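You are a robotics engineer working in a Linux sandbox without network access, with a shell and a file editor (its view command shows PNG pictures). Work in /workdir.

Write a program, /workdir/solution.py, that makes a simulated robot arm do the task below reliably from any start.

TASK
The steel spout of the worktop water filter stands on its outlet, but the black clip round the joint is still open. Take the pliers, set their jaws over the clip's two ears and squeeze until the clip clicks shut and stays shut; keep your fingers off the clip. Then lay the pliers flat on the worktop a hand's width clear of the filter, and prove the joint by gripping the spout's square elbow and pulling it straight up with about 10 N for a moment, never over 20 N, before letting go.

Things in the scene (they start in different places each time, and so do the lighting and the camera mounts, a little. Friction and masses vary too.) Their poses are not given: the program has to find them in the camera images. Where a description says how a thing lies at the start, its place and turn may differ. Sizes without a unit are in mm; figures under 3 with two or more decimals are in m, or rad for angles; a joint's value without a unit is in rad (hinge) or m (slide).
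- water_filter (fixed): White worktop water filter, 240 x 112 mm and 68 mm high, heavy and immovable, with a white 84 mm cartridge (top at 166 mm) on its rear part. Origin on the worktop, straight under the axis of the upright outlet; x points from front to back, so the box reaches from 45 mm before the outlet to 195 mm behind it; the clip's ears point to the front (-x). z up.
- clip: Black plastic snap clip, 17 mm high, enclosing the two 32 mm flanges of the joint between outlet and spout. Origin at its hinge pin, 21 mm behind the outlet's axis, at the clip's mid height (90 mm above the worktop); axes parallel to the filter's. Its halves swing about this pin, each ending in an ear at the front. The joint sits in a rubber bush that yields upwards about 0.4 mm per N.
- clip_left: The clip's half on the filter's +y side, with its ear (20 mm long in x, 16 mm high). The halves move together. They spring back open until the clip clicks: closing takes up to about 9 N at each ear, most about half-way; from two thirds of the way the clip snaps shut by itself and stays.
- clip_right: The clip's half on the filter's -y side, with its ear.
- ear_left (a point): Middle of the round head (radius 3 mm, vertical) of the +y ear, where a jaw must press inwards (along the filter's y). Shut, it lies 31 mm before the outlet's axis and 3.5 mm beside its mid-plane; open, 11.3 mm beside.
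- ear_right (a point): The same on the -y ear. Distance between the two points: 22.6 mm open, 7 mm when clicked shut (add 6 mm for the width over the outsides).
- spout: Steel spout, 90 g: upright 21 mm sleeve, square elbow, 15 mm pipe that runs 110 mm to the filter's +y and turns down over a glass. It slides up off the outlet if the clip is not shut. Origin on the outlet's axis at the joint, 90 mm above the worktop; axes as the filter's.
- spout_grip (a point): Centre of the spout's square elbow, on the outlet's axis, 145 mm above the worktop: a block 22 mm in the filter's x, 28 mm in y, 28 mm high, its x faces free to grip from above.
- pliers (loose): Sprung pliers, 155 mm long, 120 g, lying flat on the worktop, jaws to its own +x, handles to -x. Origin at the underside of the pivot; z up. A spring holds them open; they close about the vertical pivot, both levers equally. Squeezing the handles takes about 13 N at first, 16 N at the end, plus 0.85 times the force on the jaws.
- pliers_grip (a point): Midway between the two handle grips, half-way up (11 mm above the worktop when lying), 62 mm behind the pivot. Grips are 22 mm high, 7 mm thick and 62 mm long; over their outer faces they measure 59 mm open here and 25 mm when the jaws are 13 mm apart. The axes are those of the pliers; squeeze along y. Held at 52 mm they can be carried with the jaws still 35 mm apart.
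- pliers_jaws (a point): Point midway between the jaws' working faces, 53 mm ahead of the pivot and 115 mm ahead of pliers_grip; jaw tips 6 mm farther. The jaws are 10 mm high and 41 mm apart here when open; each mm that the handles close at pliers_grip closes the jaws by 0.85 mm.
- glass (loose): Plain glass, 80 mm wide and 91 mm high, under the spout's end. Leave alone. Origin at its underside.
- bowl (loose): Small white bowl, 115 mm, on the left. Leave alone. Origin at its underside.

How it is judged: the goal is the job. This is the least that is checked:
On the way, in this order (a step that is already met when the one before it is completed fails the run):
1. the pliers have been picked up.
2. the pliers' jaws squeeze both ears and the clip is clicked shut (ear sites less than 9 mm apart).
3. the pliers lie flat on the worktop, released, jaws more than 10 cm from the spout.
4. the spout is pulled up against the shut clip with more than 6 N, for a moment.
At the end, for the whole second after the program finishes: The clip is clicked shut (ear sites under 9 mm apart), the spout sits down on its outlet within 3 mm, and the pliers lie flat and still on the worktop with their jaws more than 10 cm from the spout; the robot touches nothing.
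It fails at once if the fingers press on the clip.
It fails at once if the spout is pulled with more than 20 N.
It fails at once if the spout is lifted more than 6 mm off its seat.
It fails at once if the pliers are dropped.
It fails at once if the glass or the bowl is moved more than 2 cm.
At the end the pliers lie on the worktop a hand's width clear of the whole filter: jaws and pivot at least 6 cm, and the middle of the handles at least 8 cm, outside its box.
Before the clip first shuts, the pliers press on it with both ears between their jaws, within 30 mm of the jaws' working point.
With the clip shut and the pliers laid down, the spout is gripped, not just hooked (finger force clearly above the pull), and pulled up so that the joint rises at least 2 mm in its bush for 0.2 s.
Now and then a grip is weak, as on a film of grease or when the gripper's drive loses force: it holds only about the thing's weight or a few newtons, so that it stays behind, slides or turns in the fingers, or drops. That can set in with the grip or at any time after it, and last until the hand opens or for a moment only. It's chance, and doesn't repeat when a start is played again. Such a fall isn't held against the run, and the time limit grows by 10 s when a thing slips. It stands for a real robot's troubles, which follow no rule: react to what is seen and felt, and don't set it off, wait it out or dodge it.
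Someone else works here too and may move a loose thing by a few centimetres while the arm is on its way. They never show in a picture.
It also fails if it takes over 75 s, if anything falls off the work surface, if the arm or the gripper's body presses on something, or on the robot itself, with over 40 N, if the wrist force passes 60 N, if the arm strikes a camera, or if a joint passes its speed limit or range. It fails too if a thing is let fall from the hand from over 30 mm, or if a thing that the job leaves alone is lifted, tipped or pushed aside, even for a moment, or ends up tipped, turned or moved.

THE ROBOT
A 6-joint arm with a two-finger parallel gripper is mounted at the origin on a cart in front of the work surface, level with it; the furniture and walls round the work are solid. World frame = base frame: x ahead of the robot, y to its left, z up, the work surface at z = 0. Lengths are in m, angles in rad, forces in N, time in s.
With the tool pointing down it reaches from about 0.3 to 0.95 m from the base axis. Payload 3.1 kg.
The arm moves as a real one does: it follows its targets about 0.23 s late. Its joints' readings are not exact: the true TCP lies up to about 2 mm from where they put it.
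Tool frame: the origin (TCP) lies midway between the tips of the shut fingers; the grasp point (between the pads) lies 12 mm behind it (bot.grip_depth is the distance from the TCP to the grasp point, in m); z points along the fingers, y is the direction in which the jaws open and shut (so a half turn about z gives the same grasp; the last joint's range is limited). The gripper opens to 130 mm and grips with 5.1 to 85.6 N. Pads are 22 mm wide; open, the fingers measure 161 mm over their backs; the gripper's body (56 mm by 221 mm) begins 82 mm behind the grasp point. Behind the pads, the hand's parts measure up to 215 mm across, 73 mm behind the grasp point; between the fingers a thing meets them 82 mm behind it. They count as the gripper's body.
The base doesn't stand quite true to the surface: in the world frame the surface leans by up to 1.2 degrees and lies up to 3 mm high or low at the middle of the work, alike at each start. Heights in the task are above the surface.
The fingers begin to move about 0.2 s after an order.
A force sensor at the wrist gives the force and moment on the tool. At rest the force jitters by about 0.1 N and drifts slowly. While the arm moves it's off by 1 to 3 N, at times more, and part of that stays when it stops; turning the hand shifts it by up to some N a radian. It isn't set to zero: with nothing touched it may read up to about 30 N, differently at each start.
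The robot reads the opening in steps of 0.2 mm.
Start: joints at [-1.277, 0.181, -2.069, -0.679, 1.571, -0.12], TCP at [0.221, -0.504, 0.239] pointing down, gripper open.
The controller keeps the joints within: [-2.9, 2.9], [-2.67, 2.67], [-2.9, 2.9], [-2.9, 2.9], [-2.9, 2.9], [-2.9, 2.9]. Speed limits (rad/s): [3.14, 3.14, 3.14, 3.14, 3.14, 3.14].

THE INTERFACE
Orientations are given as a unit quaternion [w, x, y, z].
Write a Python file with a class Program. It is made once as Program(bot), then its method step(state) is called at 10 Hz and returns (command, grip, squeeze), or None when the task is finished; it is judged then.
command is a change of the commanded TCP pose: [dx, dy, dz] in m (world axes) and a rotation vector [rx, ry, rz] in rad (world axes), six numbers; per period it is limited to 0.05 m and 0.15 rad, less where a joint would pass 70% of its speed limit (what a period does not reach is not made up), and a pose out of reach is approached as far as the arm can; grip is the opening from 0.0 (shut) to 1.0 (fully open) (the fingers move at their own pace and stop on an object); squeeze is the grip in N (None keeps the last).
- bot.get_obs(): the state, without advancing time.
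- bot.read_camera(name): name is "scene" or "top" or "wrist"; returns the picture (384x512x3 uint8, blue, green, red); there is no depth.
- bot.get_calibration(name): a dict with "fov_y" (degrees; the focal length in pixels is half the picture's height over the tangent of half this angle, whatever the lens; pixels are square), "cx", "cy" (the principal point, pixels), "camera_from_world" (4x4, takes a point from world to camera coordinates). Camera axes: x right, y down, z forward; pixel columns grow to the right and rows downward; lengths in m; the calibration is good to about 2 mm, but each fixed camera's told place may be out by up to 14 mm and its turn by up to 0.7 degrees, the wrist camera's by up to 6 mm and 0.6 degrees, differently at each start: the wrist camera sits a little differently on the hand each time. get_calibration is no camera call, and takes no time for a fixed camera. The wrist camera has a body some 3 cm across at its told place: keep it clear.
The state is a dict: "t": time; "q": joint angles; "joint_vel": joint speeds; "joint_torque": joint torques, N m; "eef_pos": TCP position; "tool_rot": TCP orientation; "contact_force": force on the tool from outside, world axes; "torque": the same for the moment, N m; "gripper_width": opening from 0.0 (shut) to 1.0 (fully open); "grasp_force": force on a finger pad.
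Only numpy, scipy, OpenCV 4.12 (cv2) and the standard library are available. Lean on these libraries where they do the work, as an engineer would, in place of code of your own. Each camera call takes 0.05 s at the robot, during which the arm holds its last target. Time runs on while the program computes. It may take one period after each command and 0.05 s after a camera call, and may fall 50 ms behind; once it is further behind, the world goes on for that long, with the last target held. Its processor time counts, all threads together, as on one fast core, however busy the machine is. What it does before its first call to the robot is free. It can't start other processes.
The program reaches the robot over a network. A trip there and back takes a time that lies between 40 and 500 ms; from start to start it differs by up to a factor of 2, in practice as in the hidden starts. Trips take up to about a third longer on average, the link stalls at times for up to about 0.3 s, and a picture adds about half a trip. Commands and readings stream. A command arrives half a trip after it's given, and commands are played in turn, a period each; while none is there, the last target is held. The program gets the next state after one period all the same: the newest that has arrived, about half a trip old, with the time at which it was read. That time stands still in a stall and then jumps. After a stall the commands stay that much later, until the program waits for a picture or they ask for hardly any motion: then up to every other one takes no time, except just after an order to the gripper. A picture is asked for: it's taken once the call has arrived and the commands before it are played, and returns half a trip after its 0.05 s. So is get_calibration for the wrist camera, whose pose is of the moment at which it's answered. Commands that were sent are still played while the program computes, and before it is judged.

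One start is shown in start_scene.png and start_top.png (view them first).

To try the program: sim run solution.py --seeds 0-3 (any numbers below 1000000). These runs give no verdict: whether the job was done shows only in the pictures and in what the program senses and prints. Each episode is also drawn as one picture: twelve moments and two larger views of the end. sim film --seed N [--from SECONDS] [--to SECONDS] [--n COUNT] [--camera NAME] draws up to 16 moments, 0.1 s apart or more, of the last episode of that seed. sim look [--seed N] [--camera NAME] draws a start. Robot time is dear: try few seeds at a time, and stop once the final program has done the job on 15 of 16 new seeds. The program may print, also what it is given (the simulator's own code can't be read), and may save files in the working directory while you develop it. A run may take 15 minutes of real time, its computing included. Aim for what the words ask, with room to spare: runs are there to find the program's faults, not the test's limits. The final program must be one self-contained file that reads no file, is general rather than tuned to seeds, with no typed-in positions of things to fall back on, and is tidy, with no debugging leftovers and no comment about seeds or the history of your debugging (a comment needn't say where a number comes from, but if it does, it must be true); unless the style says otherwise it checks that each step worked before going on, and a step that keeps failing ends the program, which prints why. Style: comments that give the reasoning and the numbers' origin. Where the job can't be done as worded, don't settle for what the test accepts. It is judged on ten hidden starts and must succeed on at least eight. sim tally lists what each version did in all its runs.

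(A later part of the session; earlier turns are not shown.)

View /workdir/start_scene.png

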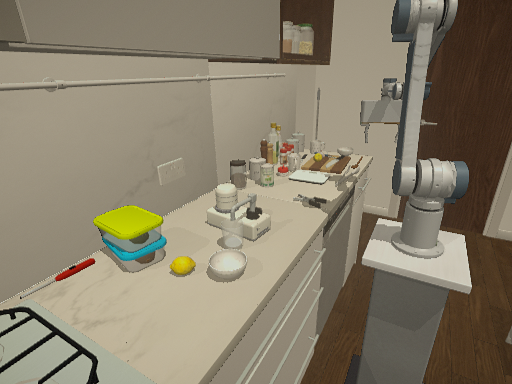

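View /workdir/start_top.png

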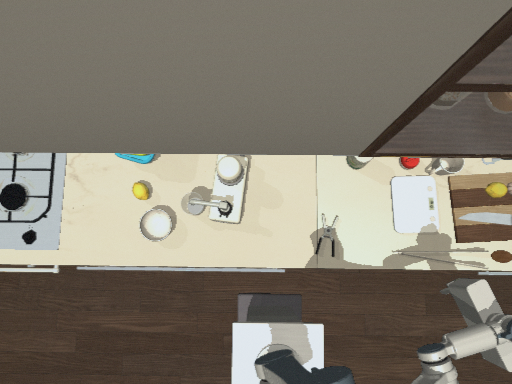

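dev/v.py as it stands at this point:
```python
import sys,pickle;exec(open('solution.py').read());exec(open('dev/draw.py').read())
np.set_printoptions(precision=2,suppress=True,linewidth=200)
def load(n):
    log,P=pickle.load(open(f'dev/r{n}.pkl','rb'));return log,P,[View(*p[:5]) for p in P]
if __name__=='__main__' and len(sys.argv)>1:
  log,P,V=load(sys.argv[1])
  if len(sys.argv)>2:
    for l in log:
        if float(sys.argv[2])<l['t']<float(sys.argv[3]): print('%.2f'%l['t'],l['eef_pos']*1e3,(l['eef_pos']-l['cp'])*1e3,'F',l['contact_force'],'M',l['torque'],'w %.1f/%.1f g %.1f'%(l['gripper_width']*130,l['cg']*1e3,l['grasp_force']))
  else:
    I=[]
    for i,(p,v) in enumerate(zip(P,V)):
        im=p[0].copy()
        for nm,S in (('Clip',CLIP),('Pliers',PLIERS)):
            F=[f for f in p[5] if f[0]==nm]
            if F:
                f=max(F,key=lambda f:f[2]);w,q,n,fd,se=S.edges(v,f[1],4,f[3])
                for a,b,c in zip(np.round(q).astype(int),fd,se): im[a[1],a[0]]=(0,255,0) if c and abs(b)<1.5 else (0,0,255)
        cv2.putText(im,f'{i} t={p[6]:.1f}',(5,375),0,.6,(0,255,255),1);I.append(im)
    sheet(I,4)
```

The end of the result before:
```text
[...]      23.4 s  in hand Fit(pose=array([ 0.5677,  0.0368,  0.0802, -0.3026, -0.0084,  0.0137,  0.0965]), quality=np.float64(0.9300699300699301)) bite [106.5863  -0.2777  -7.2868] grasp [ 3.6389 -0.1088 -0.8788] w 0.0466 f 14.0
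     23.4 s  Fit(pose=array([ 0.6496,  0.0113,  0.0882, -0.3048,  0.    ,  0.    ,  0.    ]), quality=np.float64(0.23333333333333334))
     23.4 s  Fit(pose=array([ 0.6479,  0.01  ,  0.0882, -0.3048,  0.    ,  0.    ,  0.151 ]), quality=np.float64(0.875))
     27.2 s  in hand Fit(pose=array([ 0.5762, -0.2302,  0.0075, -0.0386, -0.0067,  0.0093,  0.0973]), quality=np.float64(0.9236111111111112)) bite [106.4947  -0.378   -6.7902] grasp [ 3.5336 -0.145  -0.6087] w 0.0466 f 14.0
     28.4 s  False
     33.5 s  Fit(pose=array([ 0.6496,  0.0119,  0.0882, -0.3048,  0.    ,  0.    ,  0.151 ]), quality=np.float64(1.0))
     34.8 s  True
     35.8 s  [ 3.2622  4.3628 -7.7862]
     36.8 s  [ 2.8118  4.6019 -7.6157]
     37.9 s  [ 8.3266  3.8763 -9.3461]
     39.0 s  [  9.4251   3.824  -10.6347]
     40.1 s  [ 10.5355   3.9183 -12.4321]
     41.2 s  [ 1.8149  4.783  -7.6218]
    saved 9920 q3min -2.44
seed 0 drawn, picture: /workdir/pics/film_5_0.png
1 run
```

```bash
cd /workdir; python3 dev/v.py 9920; python3 dev/v.py 9920 19.7 23.5;echo; python3 dev/v.py 9920 27.5 29.3; echo; python3 dev/v.py 9920 35.6 41.5 | awk 'NR%2'
```

View /workdir/pics/m.png

View /workdir/pics/film_5_0.png

```text
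19.72 [519.16  50.96  82.3 ] [ 0.19 -0.03  0.02] F [ 1.43  4.8  -8.89] M [0.11 0.   0.01] w 53.3/53.3 g 13.5
19.96 [519.16  50.97  82.28] [ 0.38 -0.08 -0.  ] F [ 1.48  4.81 -8.91] M [0.12 0.   0.01] w 53.3/51.0 g 13.5
20.06 [519.17  50.96  82.29] [ 0.58 -0.14  0.01] F [ 1.59  4.72 -8.95] M [ 0.1  -0.    0.01] w 53.3/48.7 g 13.5
20.17 [519.17  50.95  82.29] [ 0.77 -0.21  0.01] F [ 1.49  4.8  -8.96] M [ 0.11 -0.    0.01] w 53.5/46.4 g 13.5
20.27 [519.17  50.94  82.28] [ 0.96 -0.29  0.  ] F [ 1.56  4.78 -9.06] M [ 0.11 -0.    0.01] w 52.2/44.1 g 13.6
20.36 [519.17  50.93  82.28] [ 1.15 -0.36 -0.  ] F [ 1.5   4.82 -9.01] M [ 0.11 -0.    0.01] w 50.2/41.9 g 13.7
20.46 [519.18  50.94  82.29] [ 1.35 -0.41  0.  ] F [ 1.58  4.77 -9.04] M [ 0.11 -0.01  0.02] w 48.0/40.3 g 13.9
20.56 [519.17  50.93  82.29] [ 1.54 -0.47  0.  ] F [ 1.64  4.72 -9.01] M [ 0.11 -0.    0.01] w 45.8/38.9 g 14.1
20.66 [518.66  50.88  82.02] [ 1.21 -0.59 -0.27] F [ 1.52  4.6  -9.27] M [ 0.08  0.04 -0.04] w 43.5/37.4 g 14.7
20.76 [517.97  50.52  81.66] [ 0.71 -1.   -0.62] F [ 1.13  4.66 -9.01] M [ 0.1   0.05 -0.01] w 41.6/36.0 g 16.1
20.86 [517.67  50.73  81.57] [ 0.61 -0.86 -0.71] F [ 1.31  4.51 -8.75] M [ 0.1   0.04 -0.  ] w 40.1/34.6 g 18.2
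20.97 [517.4   50.82  81.48] [ 0.52 -0.82 -0.8 ] F [ 1.21  4.48 -8.97] M [ 0.09  0.07 -0.01] w 38.5/33.2 g 19.6
21.06 [517.06  51.03  81.5 ] [ 0.37 -0.68 -0.78] F [ 0.04  4.45 -8.9 ] M [ 0.1   0.27 -0.05] w 37.2/31.8 g 23.8
21.16 [516.63  51.22  81.55] [ 0.14 -0.55 -0.73] F [-0.82  4.52 -9.  ] M [ 0.09  0.48 -0.08] w 36.0/30.4 g 26.2
21.26 [516.25  51.41  81.56] [-0.05 -0.41 -0.72] F [-1.78  4.65 -8.71] M [ 0.1   0.71 -0.1 ] w 34.7/29.0 g 26.7
21.36 [516.35  51.35  81.83] [ 0.04 -0.48 -0.46] F [-0.76  4.77 -8.91] M [ 0.09  0.46 -0.08] w 33.2/29.0 g 23.6
21.46 [516.83  51.01  82.36] [ 0.53 -0.82  0.07] F [ 1.3   4.91 -9.49] M [ 0.09  0.05 -0.03] w 31.6/29.0 g 20.0
21.57 [517.07  51.68  82.67] [ 0.76 -0.15  0.39] F [ 1.8   4.81 -9.38] M [ 0.1  -0.    0.01] w 30.2/29.0 g 19.9
21.66 [516.88  51.68  82.62] [ 0.58 -0.15  0.34] F [ 1.61  4.64 -9.37] M [0.08 0.   0.01] w 29.5/29.0 g 19.9
21.77 [516.66  51.8   82.5 ] [ 0.35 -0.03  0.22] F [ 1.82  4.84 -9.06] M [ 0.09  0.   -0.  ] w 29.5/29.0 g 19.9
21.86 [516.54  51.8   82.45] [ 0.24 -0.02  0.17] F [ 1.77  4.59 -9.05] M [ 0.1  -0.    0.01] w 29.5/30.6 g 19.9
22.10 [516.45  51.86  82.4 ] [0.15 0.03 0.12] F [ 1.62  4.7  -8.92] M [ 0.09 -0.   -0.  ] w 29.5/32.5 g 19.9
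22.20 [516.44  51.86  82.4 ] [0.13 0.03 0.11] F [ 1.69  4.7  -9.03] M [ 0.09 -0.01  0.  ] w 29.5/34.5 g 19.9
22.31 [516.43  51.96  82.39] [0.13 0.14 0.11] F [ 1.75  4.74 -9.01] M [ 0.1  -0.    0.01] w 30.3/36.5 g 19.8
22.40 [516.47  52.65  82.4 ] [0.16 0.82 0.11] F [ 1.66  5.14 -8.95] M [ 0.14 -0.01  0.02] w 31.9/38.4 g 19.7
22.51 [516.46  52.61  82.39] [0.16 0.78 0.11] F [ 1.73  4.82 -8.88] M [ 0.1  -0.01  0.  ] w 34.0/40.5 g 19.5
22.60 [516.46  52.61  82.39] [0.15 0.78 0.11] F [ 1.65  4.7  -8.96] M [ 0.09 -0.    0.01] w 35.8/43.0 g 19.2
22.70 [516.43  52.64  82.37] [0.13 0.82 0.09] F [ 1.67  4.86 -9.11] M [ 0.11 -0.    0.  ] w 37.7/46.2 g 18.9
22.81 [516.44  52.63  82.38] [0.13 0.8  0.1 ] F [ 1.6   4.72 -8.97] M [ 0.1  -0.01  0.01] w 40.0/46.2 g 17.8
22.90 [516.45  52.62  82.39] [0.15 0.8  0.11] F [ 1.71  4.79 -9.01] M [ 0.1  -0.01  0.02] w 42.1/46.2 g 15.2
23.00 [516.45  52.63  82.39] [0.15 0.8  0.11] F [ 1.68  4.73 -8.96] M [ 0.1  -0.01  0.01] w 44.8/46.2 g 14.1
23.10 [516.46  52.62  82.4 ] [0.16 0.8  0.12] F [ 1.68  4.79 -8.98] M [ 0.1  -0.01  0.01] w 46.2/46.2 g 14.0
23.21 [516.46  52.63  82.39] [0.16 0.8  0.11] F [ 1.71  4.78 -9.01] M [ 0.11 -0.01  0.  ] w 46.6/46.2 g 14.0
23.31 [516.46  52.62  82.39] [ 3.69 -0.31  0.24] F [ 1.67  4.85 -8.95] M [ 0.11 -0.01  0.01] w 46.6/46.2 g 14.0

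27.57 [ 522.79 -228.35    9.08] [ 0.09 -0.06  6.63] F [ 1.41  4.49 -8.62] M [ 0.09 -0.01 -0.  ] w 46.6/46.2 g 14.0
27.67 [ 522.78 -228.34    7.78] [ 0.08 -0.06  7.11] F [ 1.18  4.44 -8.82] M [ 0.08 -0.01  0.01] w 46.6/46.2 g 14.0
27.77 [ 522.64 -228.27    5.99] [-0.05  0.02  6.51] F [ 1.29  4.44 -8.75] M [ 0.07 -0.    0.  ] w 46.6/46.2 g 14.0
27.87 [ 522.64 -228.26    4.07] [-0.06  0.02  5.02] F [ 1.25  4.3  -8.8 ] M [ 0.1  -0.02  0.  ] w 46.6/46.2 g 14.0
27.97 [ 522.63 -228.26    2.25] [-0.06  0.02  3.19] F [ 1.16  4.13 -8.98] M [0.08 0.   0.01] w 46.6/46.2 g 14.0
28.07 [ 522.64 -228.27    0.67] [-0.05  0.02  1.61] F [ 1.42  4.42 -8.63] M [ 0.09 -0.01  0.  ] w 46.6/46.2 g 14.0
28.17 [ 522.7  -228.35    0.04] [-0.   -0.06  0.98] F [-0.21  5.84 -4.99] M [ 0.29  0.36 -0.01] w 46.6/46.2 g 13.8
28.27 [ 522.89 -228.53   -0.  ] [ 0.  0. -2.] F [-2.31  6.54 -1.38] M [ 0.52  0.77 -0.01] w 46.6/46.2 g 13.9
28.37 [ 522.98 -228.59   -0.02] [ 0.09 -0.06 -2.02] F [-2.61  6.64 -0.25] M [0.58 0.85 0.  ] w 46.6/85.0 g 14.0
28.47 [ 522.99 -228.62   -0.02] [ 0.1  -0.09 -2.01] F [-2.32  6.66 -0.33] M [ 0.58  0.84 -0.01] w 46.6/85.0 g 14.0
28.57 [ 522.99 -228.59    0.05] [ 0.1  -0.07 -1.94] F [ 1.34  4.66 -6.07] M [ 0.13  0.05 -0.01] w 46.6/85.0 g 13.9
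28.68 [ 522.87 -227.73    0.13] [-0.02  0.8  -1.87] F [ 1.02  4.57 -7.07] M [ 0.13  0.02 -0.01] w 51.5/85.0 g 13.1
28.77 [ 522.38 -228.18    0.56] [-0.51  0.34 -1.44] F [ 0.9   4.61 -7.69] M [ 0.08 -0.   -0.  ] w 75.8/85.0 g 0.0
28.88 [ 522.1  -228.67    1.06] [-0.79 -0.14 -0.94] F [ 0.95  4.52 -7.92] M [ 0.09 -0.01 -0.  ] w 83.8/85.0 g 0.0
28.98 [ 522.42 -228.21    1.4 ] [-0.47  0.31 -0.6 ] F [ 1.52  4.62 -7.76] M [ 0.08 -0.02 -0.  ] w 84.9/85.0 g 0.0
29.07 [ 522.63 -227.9     1.58] [-0.26  0.63 -3.82] F [ 1.44  4.25 -7.79] M [ 0.08 -0.03 -0.  ] w 84.9/85.0 g 0.0
29.17 [ 522.66 -227.83    1.69] [ -0.23   0.7  -13.7 ] F [ 1.4   4.18 -7.9 ] M [ 0.07 -0.02 -0.  ] w 84.9/85.0 g 0.0
29.27 [ 522.57 -227.79    1.95] [ -0.32   0.74 -29.34] F [ 1.45  4.22 -8.13] M [ 0.07 -0.03 -0.  ] w 84.9/85.0 g 0.0

35.66 [649.58  11.97 131.23] [0.01 0.02 0.  ] F [ 3.26  4.37 -7.82] M [ 0.2  -0.05  0.06] w 30.0/30.0 g 0.0
35.86 [649.57  11.95 131.24] [0.01 0.   0.01] F [ 3.2   4.29 -7.83] M [ 0.2  -0.05  0.05] w 30.0/0.0 g 0.0
36.05 [649.57  11.96 131.24] [0.01 0.02 0.01] F [ 3.2   4.23 -7.85] M [ 0.2  -0.05  0.05] w 26.6/0.0 g 0.0
36.25 [649.47  12.   131.15] [-0.09  0.06 -0.08] F [ 2.91  4.6  -7.45] M [0.26 0.1  0.05] w 21.8/0.0 g 40.0
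36.45 [649.49  12.   131.17] [-0.08  0.05 -0.06] F [ 2.81  4.54 -7.6 ] M [0.26 0.09 0.07] w 21.8/0.0 g 40.0
36.65 [649.48  11.99 131.17] [-0.08  0.04 -0.07] F [ 2.81  4.61 -7.67] M [0.25 0.08 0.06] w 21.8/0.0 g 40.0
36.86 [649.49  11.99 131.16] [-0.08  0.04 -2.07] F [ 2.76  4.59 -7.52] M [0.25 0.08 0.06] w 21.8/0.0 g 40.0
37.06 [649.47  11.98 131.15] [-0.09  0.04 -2.08] F [ 2.9   4.7  -7.63] M [0.25 0.09 0.07] w 21.8/0.0 g 40.0
37.25 [649.4   11.99 131.39] [-0.16  0.04 -1.85] F [ 6.67  4.15 -8.18] M [ 0.18 -0.89  0.06] w 21.8/0.0 g 40.0
37.45 [649.36  11.97 132.21] [-0.2   0.03 -1.02] F [ 8.28  4.02 -9.48] M [ 0.14 -1.28  0.06] w 21.8/0.0 g 40.0
37.65 [649.36  11.98 132.33] [-0.2   0.03 -0.9 ] F [ 8.3   3.92 -9.28] M [ 0.13 -1.28  0.06] w 21.8/0.0 g 40.0
37.85 [649.36  11.97 132.35] [-0.2   0.03 -1.38] F [ 8.28  3.88 -9.33] M [ 0.14 -1.29  0.06] w 21.8/0.0 g 40.0
38.05 [649.36  11.97 132.39] [-0.21  0.02 -1.85] F [ 8.17  3.86 -9.34] M [ 0.13 -1.28  0.06] w 21.8/0.0 g 40.0
38.26 [649.36  11.97 132.94] [-0.21  0.03 -1.29] F [  8.8    3.78 -10.08] M [ 0.11 -1.4   0.06] w 21.8/0.0 g 40.0
38.46 [649.35  11.96 133.15] [-0.22  0.02 -1.08] F [  9.35   3.75 -10.48] M [ 0.1  -1.5   0.06] w 21.8/0.0 g 40.0
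38.66 [649.35  11.96 133.18] [-0.21  0.02 -1.05] F [  9.3    3.87 -10.56] M [ 0.1  -1.51  0.05] w 21.8/0.0 g 40.0
38.86 [649.34  11.97 133.18] [-0.23  0.02 -1.05] F [  9.33   3.79 -10.62] M [ 0.1  -1.52  0.06] w 21.8/0.0 g 40.0
39.06 [649.34  11.96 133.17] [-0.22  0.02 -2.06] F [  9.45   3.78 -10.65] M [ 0.1  -1.52  0.05] w 21.8/0.0 g 40.0
39.25 [649.34  11.96 133.4 ] [-0.22  0.01 -1.83] F [  9.6    3.82 -11.26] M [ 0.09 -1.63  0.05] w 21.8/0.0 g 40.0
39.46 [649.33  11.95 133.83] [-0.23  0.01 -1.4 ] F [ 10.41   3.9  -12.15] M [ 0.06 -1.82  0.05] w 21.8/0.0 g 40.0
39.66 [649.33  11.94 133.93] [-0.24 -0.   -1.31] F [ 10.53   3.91 -12.43] M [ 0.06 -1.86  0.05] w 21.8/0.0 g 40.0
39.85 [649.33  11.96 133.93] [-0.23  0.02 -1.3 ] F [ 10.59   3.84 -12.38] M [ 0.06 -1.87  0.06] w 21.8/0.0 g 40.0
40.06 [649.33  11.97 133.93] [-0.24  0.02  0.7 ] F [ 10.53   3.94 -12.46] M [ 0.07 -1.86  0.06] w 21.8/0.0 g 40.0
40.25 [649.32  11.95 133.92] [-0.25  0.    2.69] F [ 10.56   3.84 -12.48] M [ 0.06 -1.87  0.06] w 21.8/0.0 g 40.0
40.45 [649.4   11.96 133.55] [-0.16  0.01  2.32] F [  6.56   4.29 -11.46] M [ 0.14 -0.9   0.05] w 21.8/0.0 g 40.0
40.65 [649.48  11.98 132.32] [-0.08  0.04  1.09] F [ 2.68  4.68 -8.15] M [0.24 0.12 0.07] w 21.8/0.0 g 40.0
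40.85 [649.49  11.98 131.63] [-0.07  0.03  0.4 ] F [ 1.89  4.92 -7.8 ] M [0.26 0.26 0.06] w 21.8/0.0 g 40.0
41.06 [649.5   11.99 131.29] [-0.06  0.04  0.06] F [ 1.75  4.83 -7.72] M [0.27 0.3  0.06] w 21.8/0.0 g 40.0
41.39 [649.5   11.98 131.19] [-0.06  0.03 -0.04] F [ 1.65  4.93 -7.54] M [0.28 0.37 0.07] w 21.8/60.0 g 40.0
```

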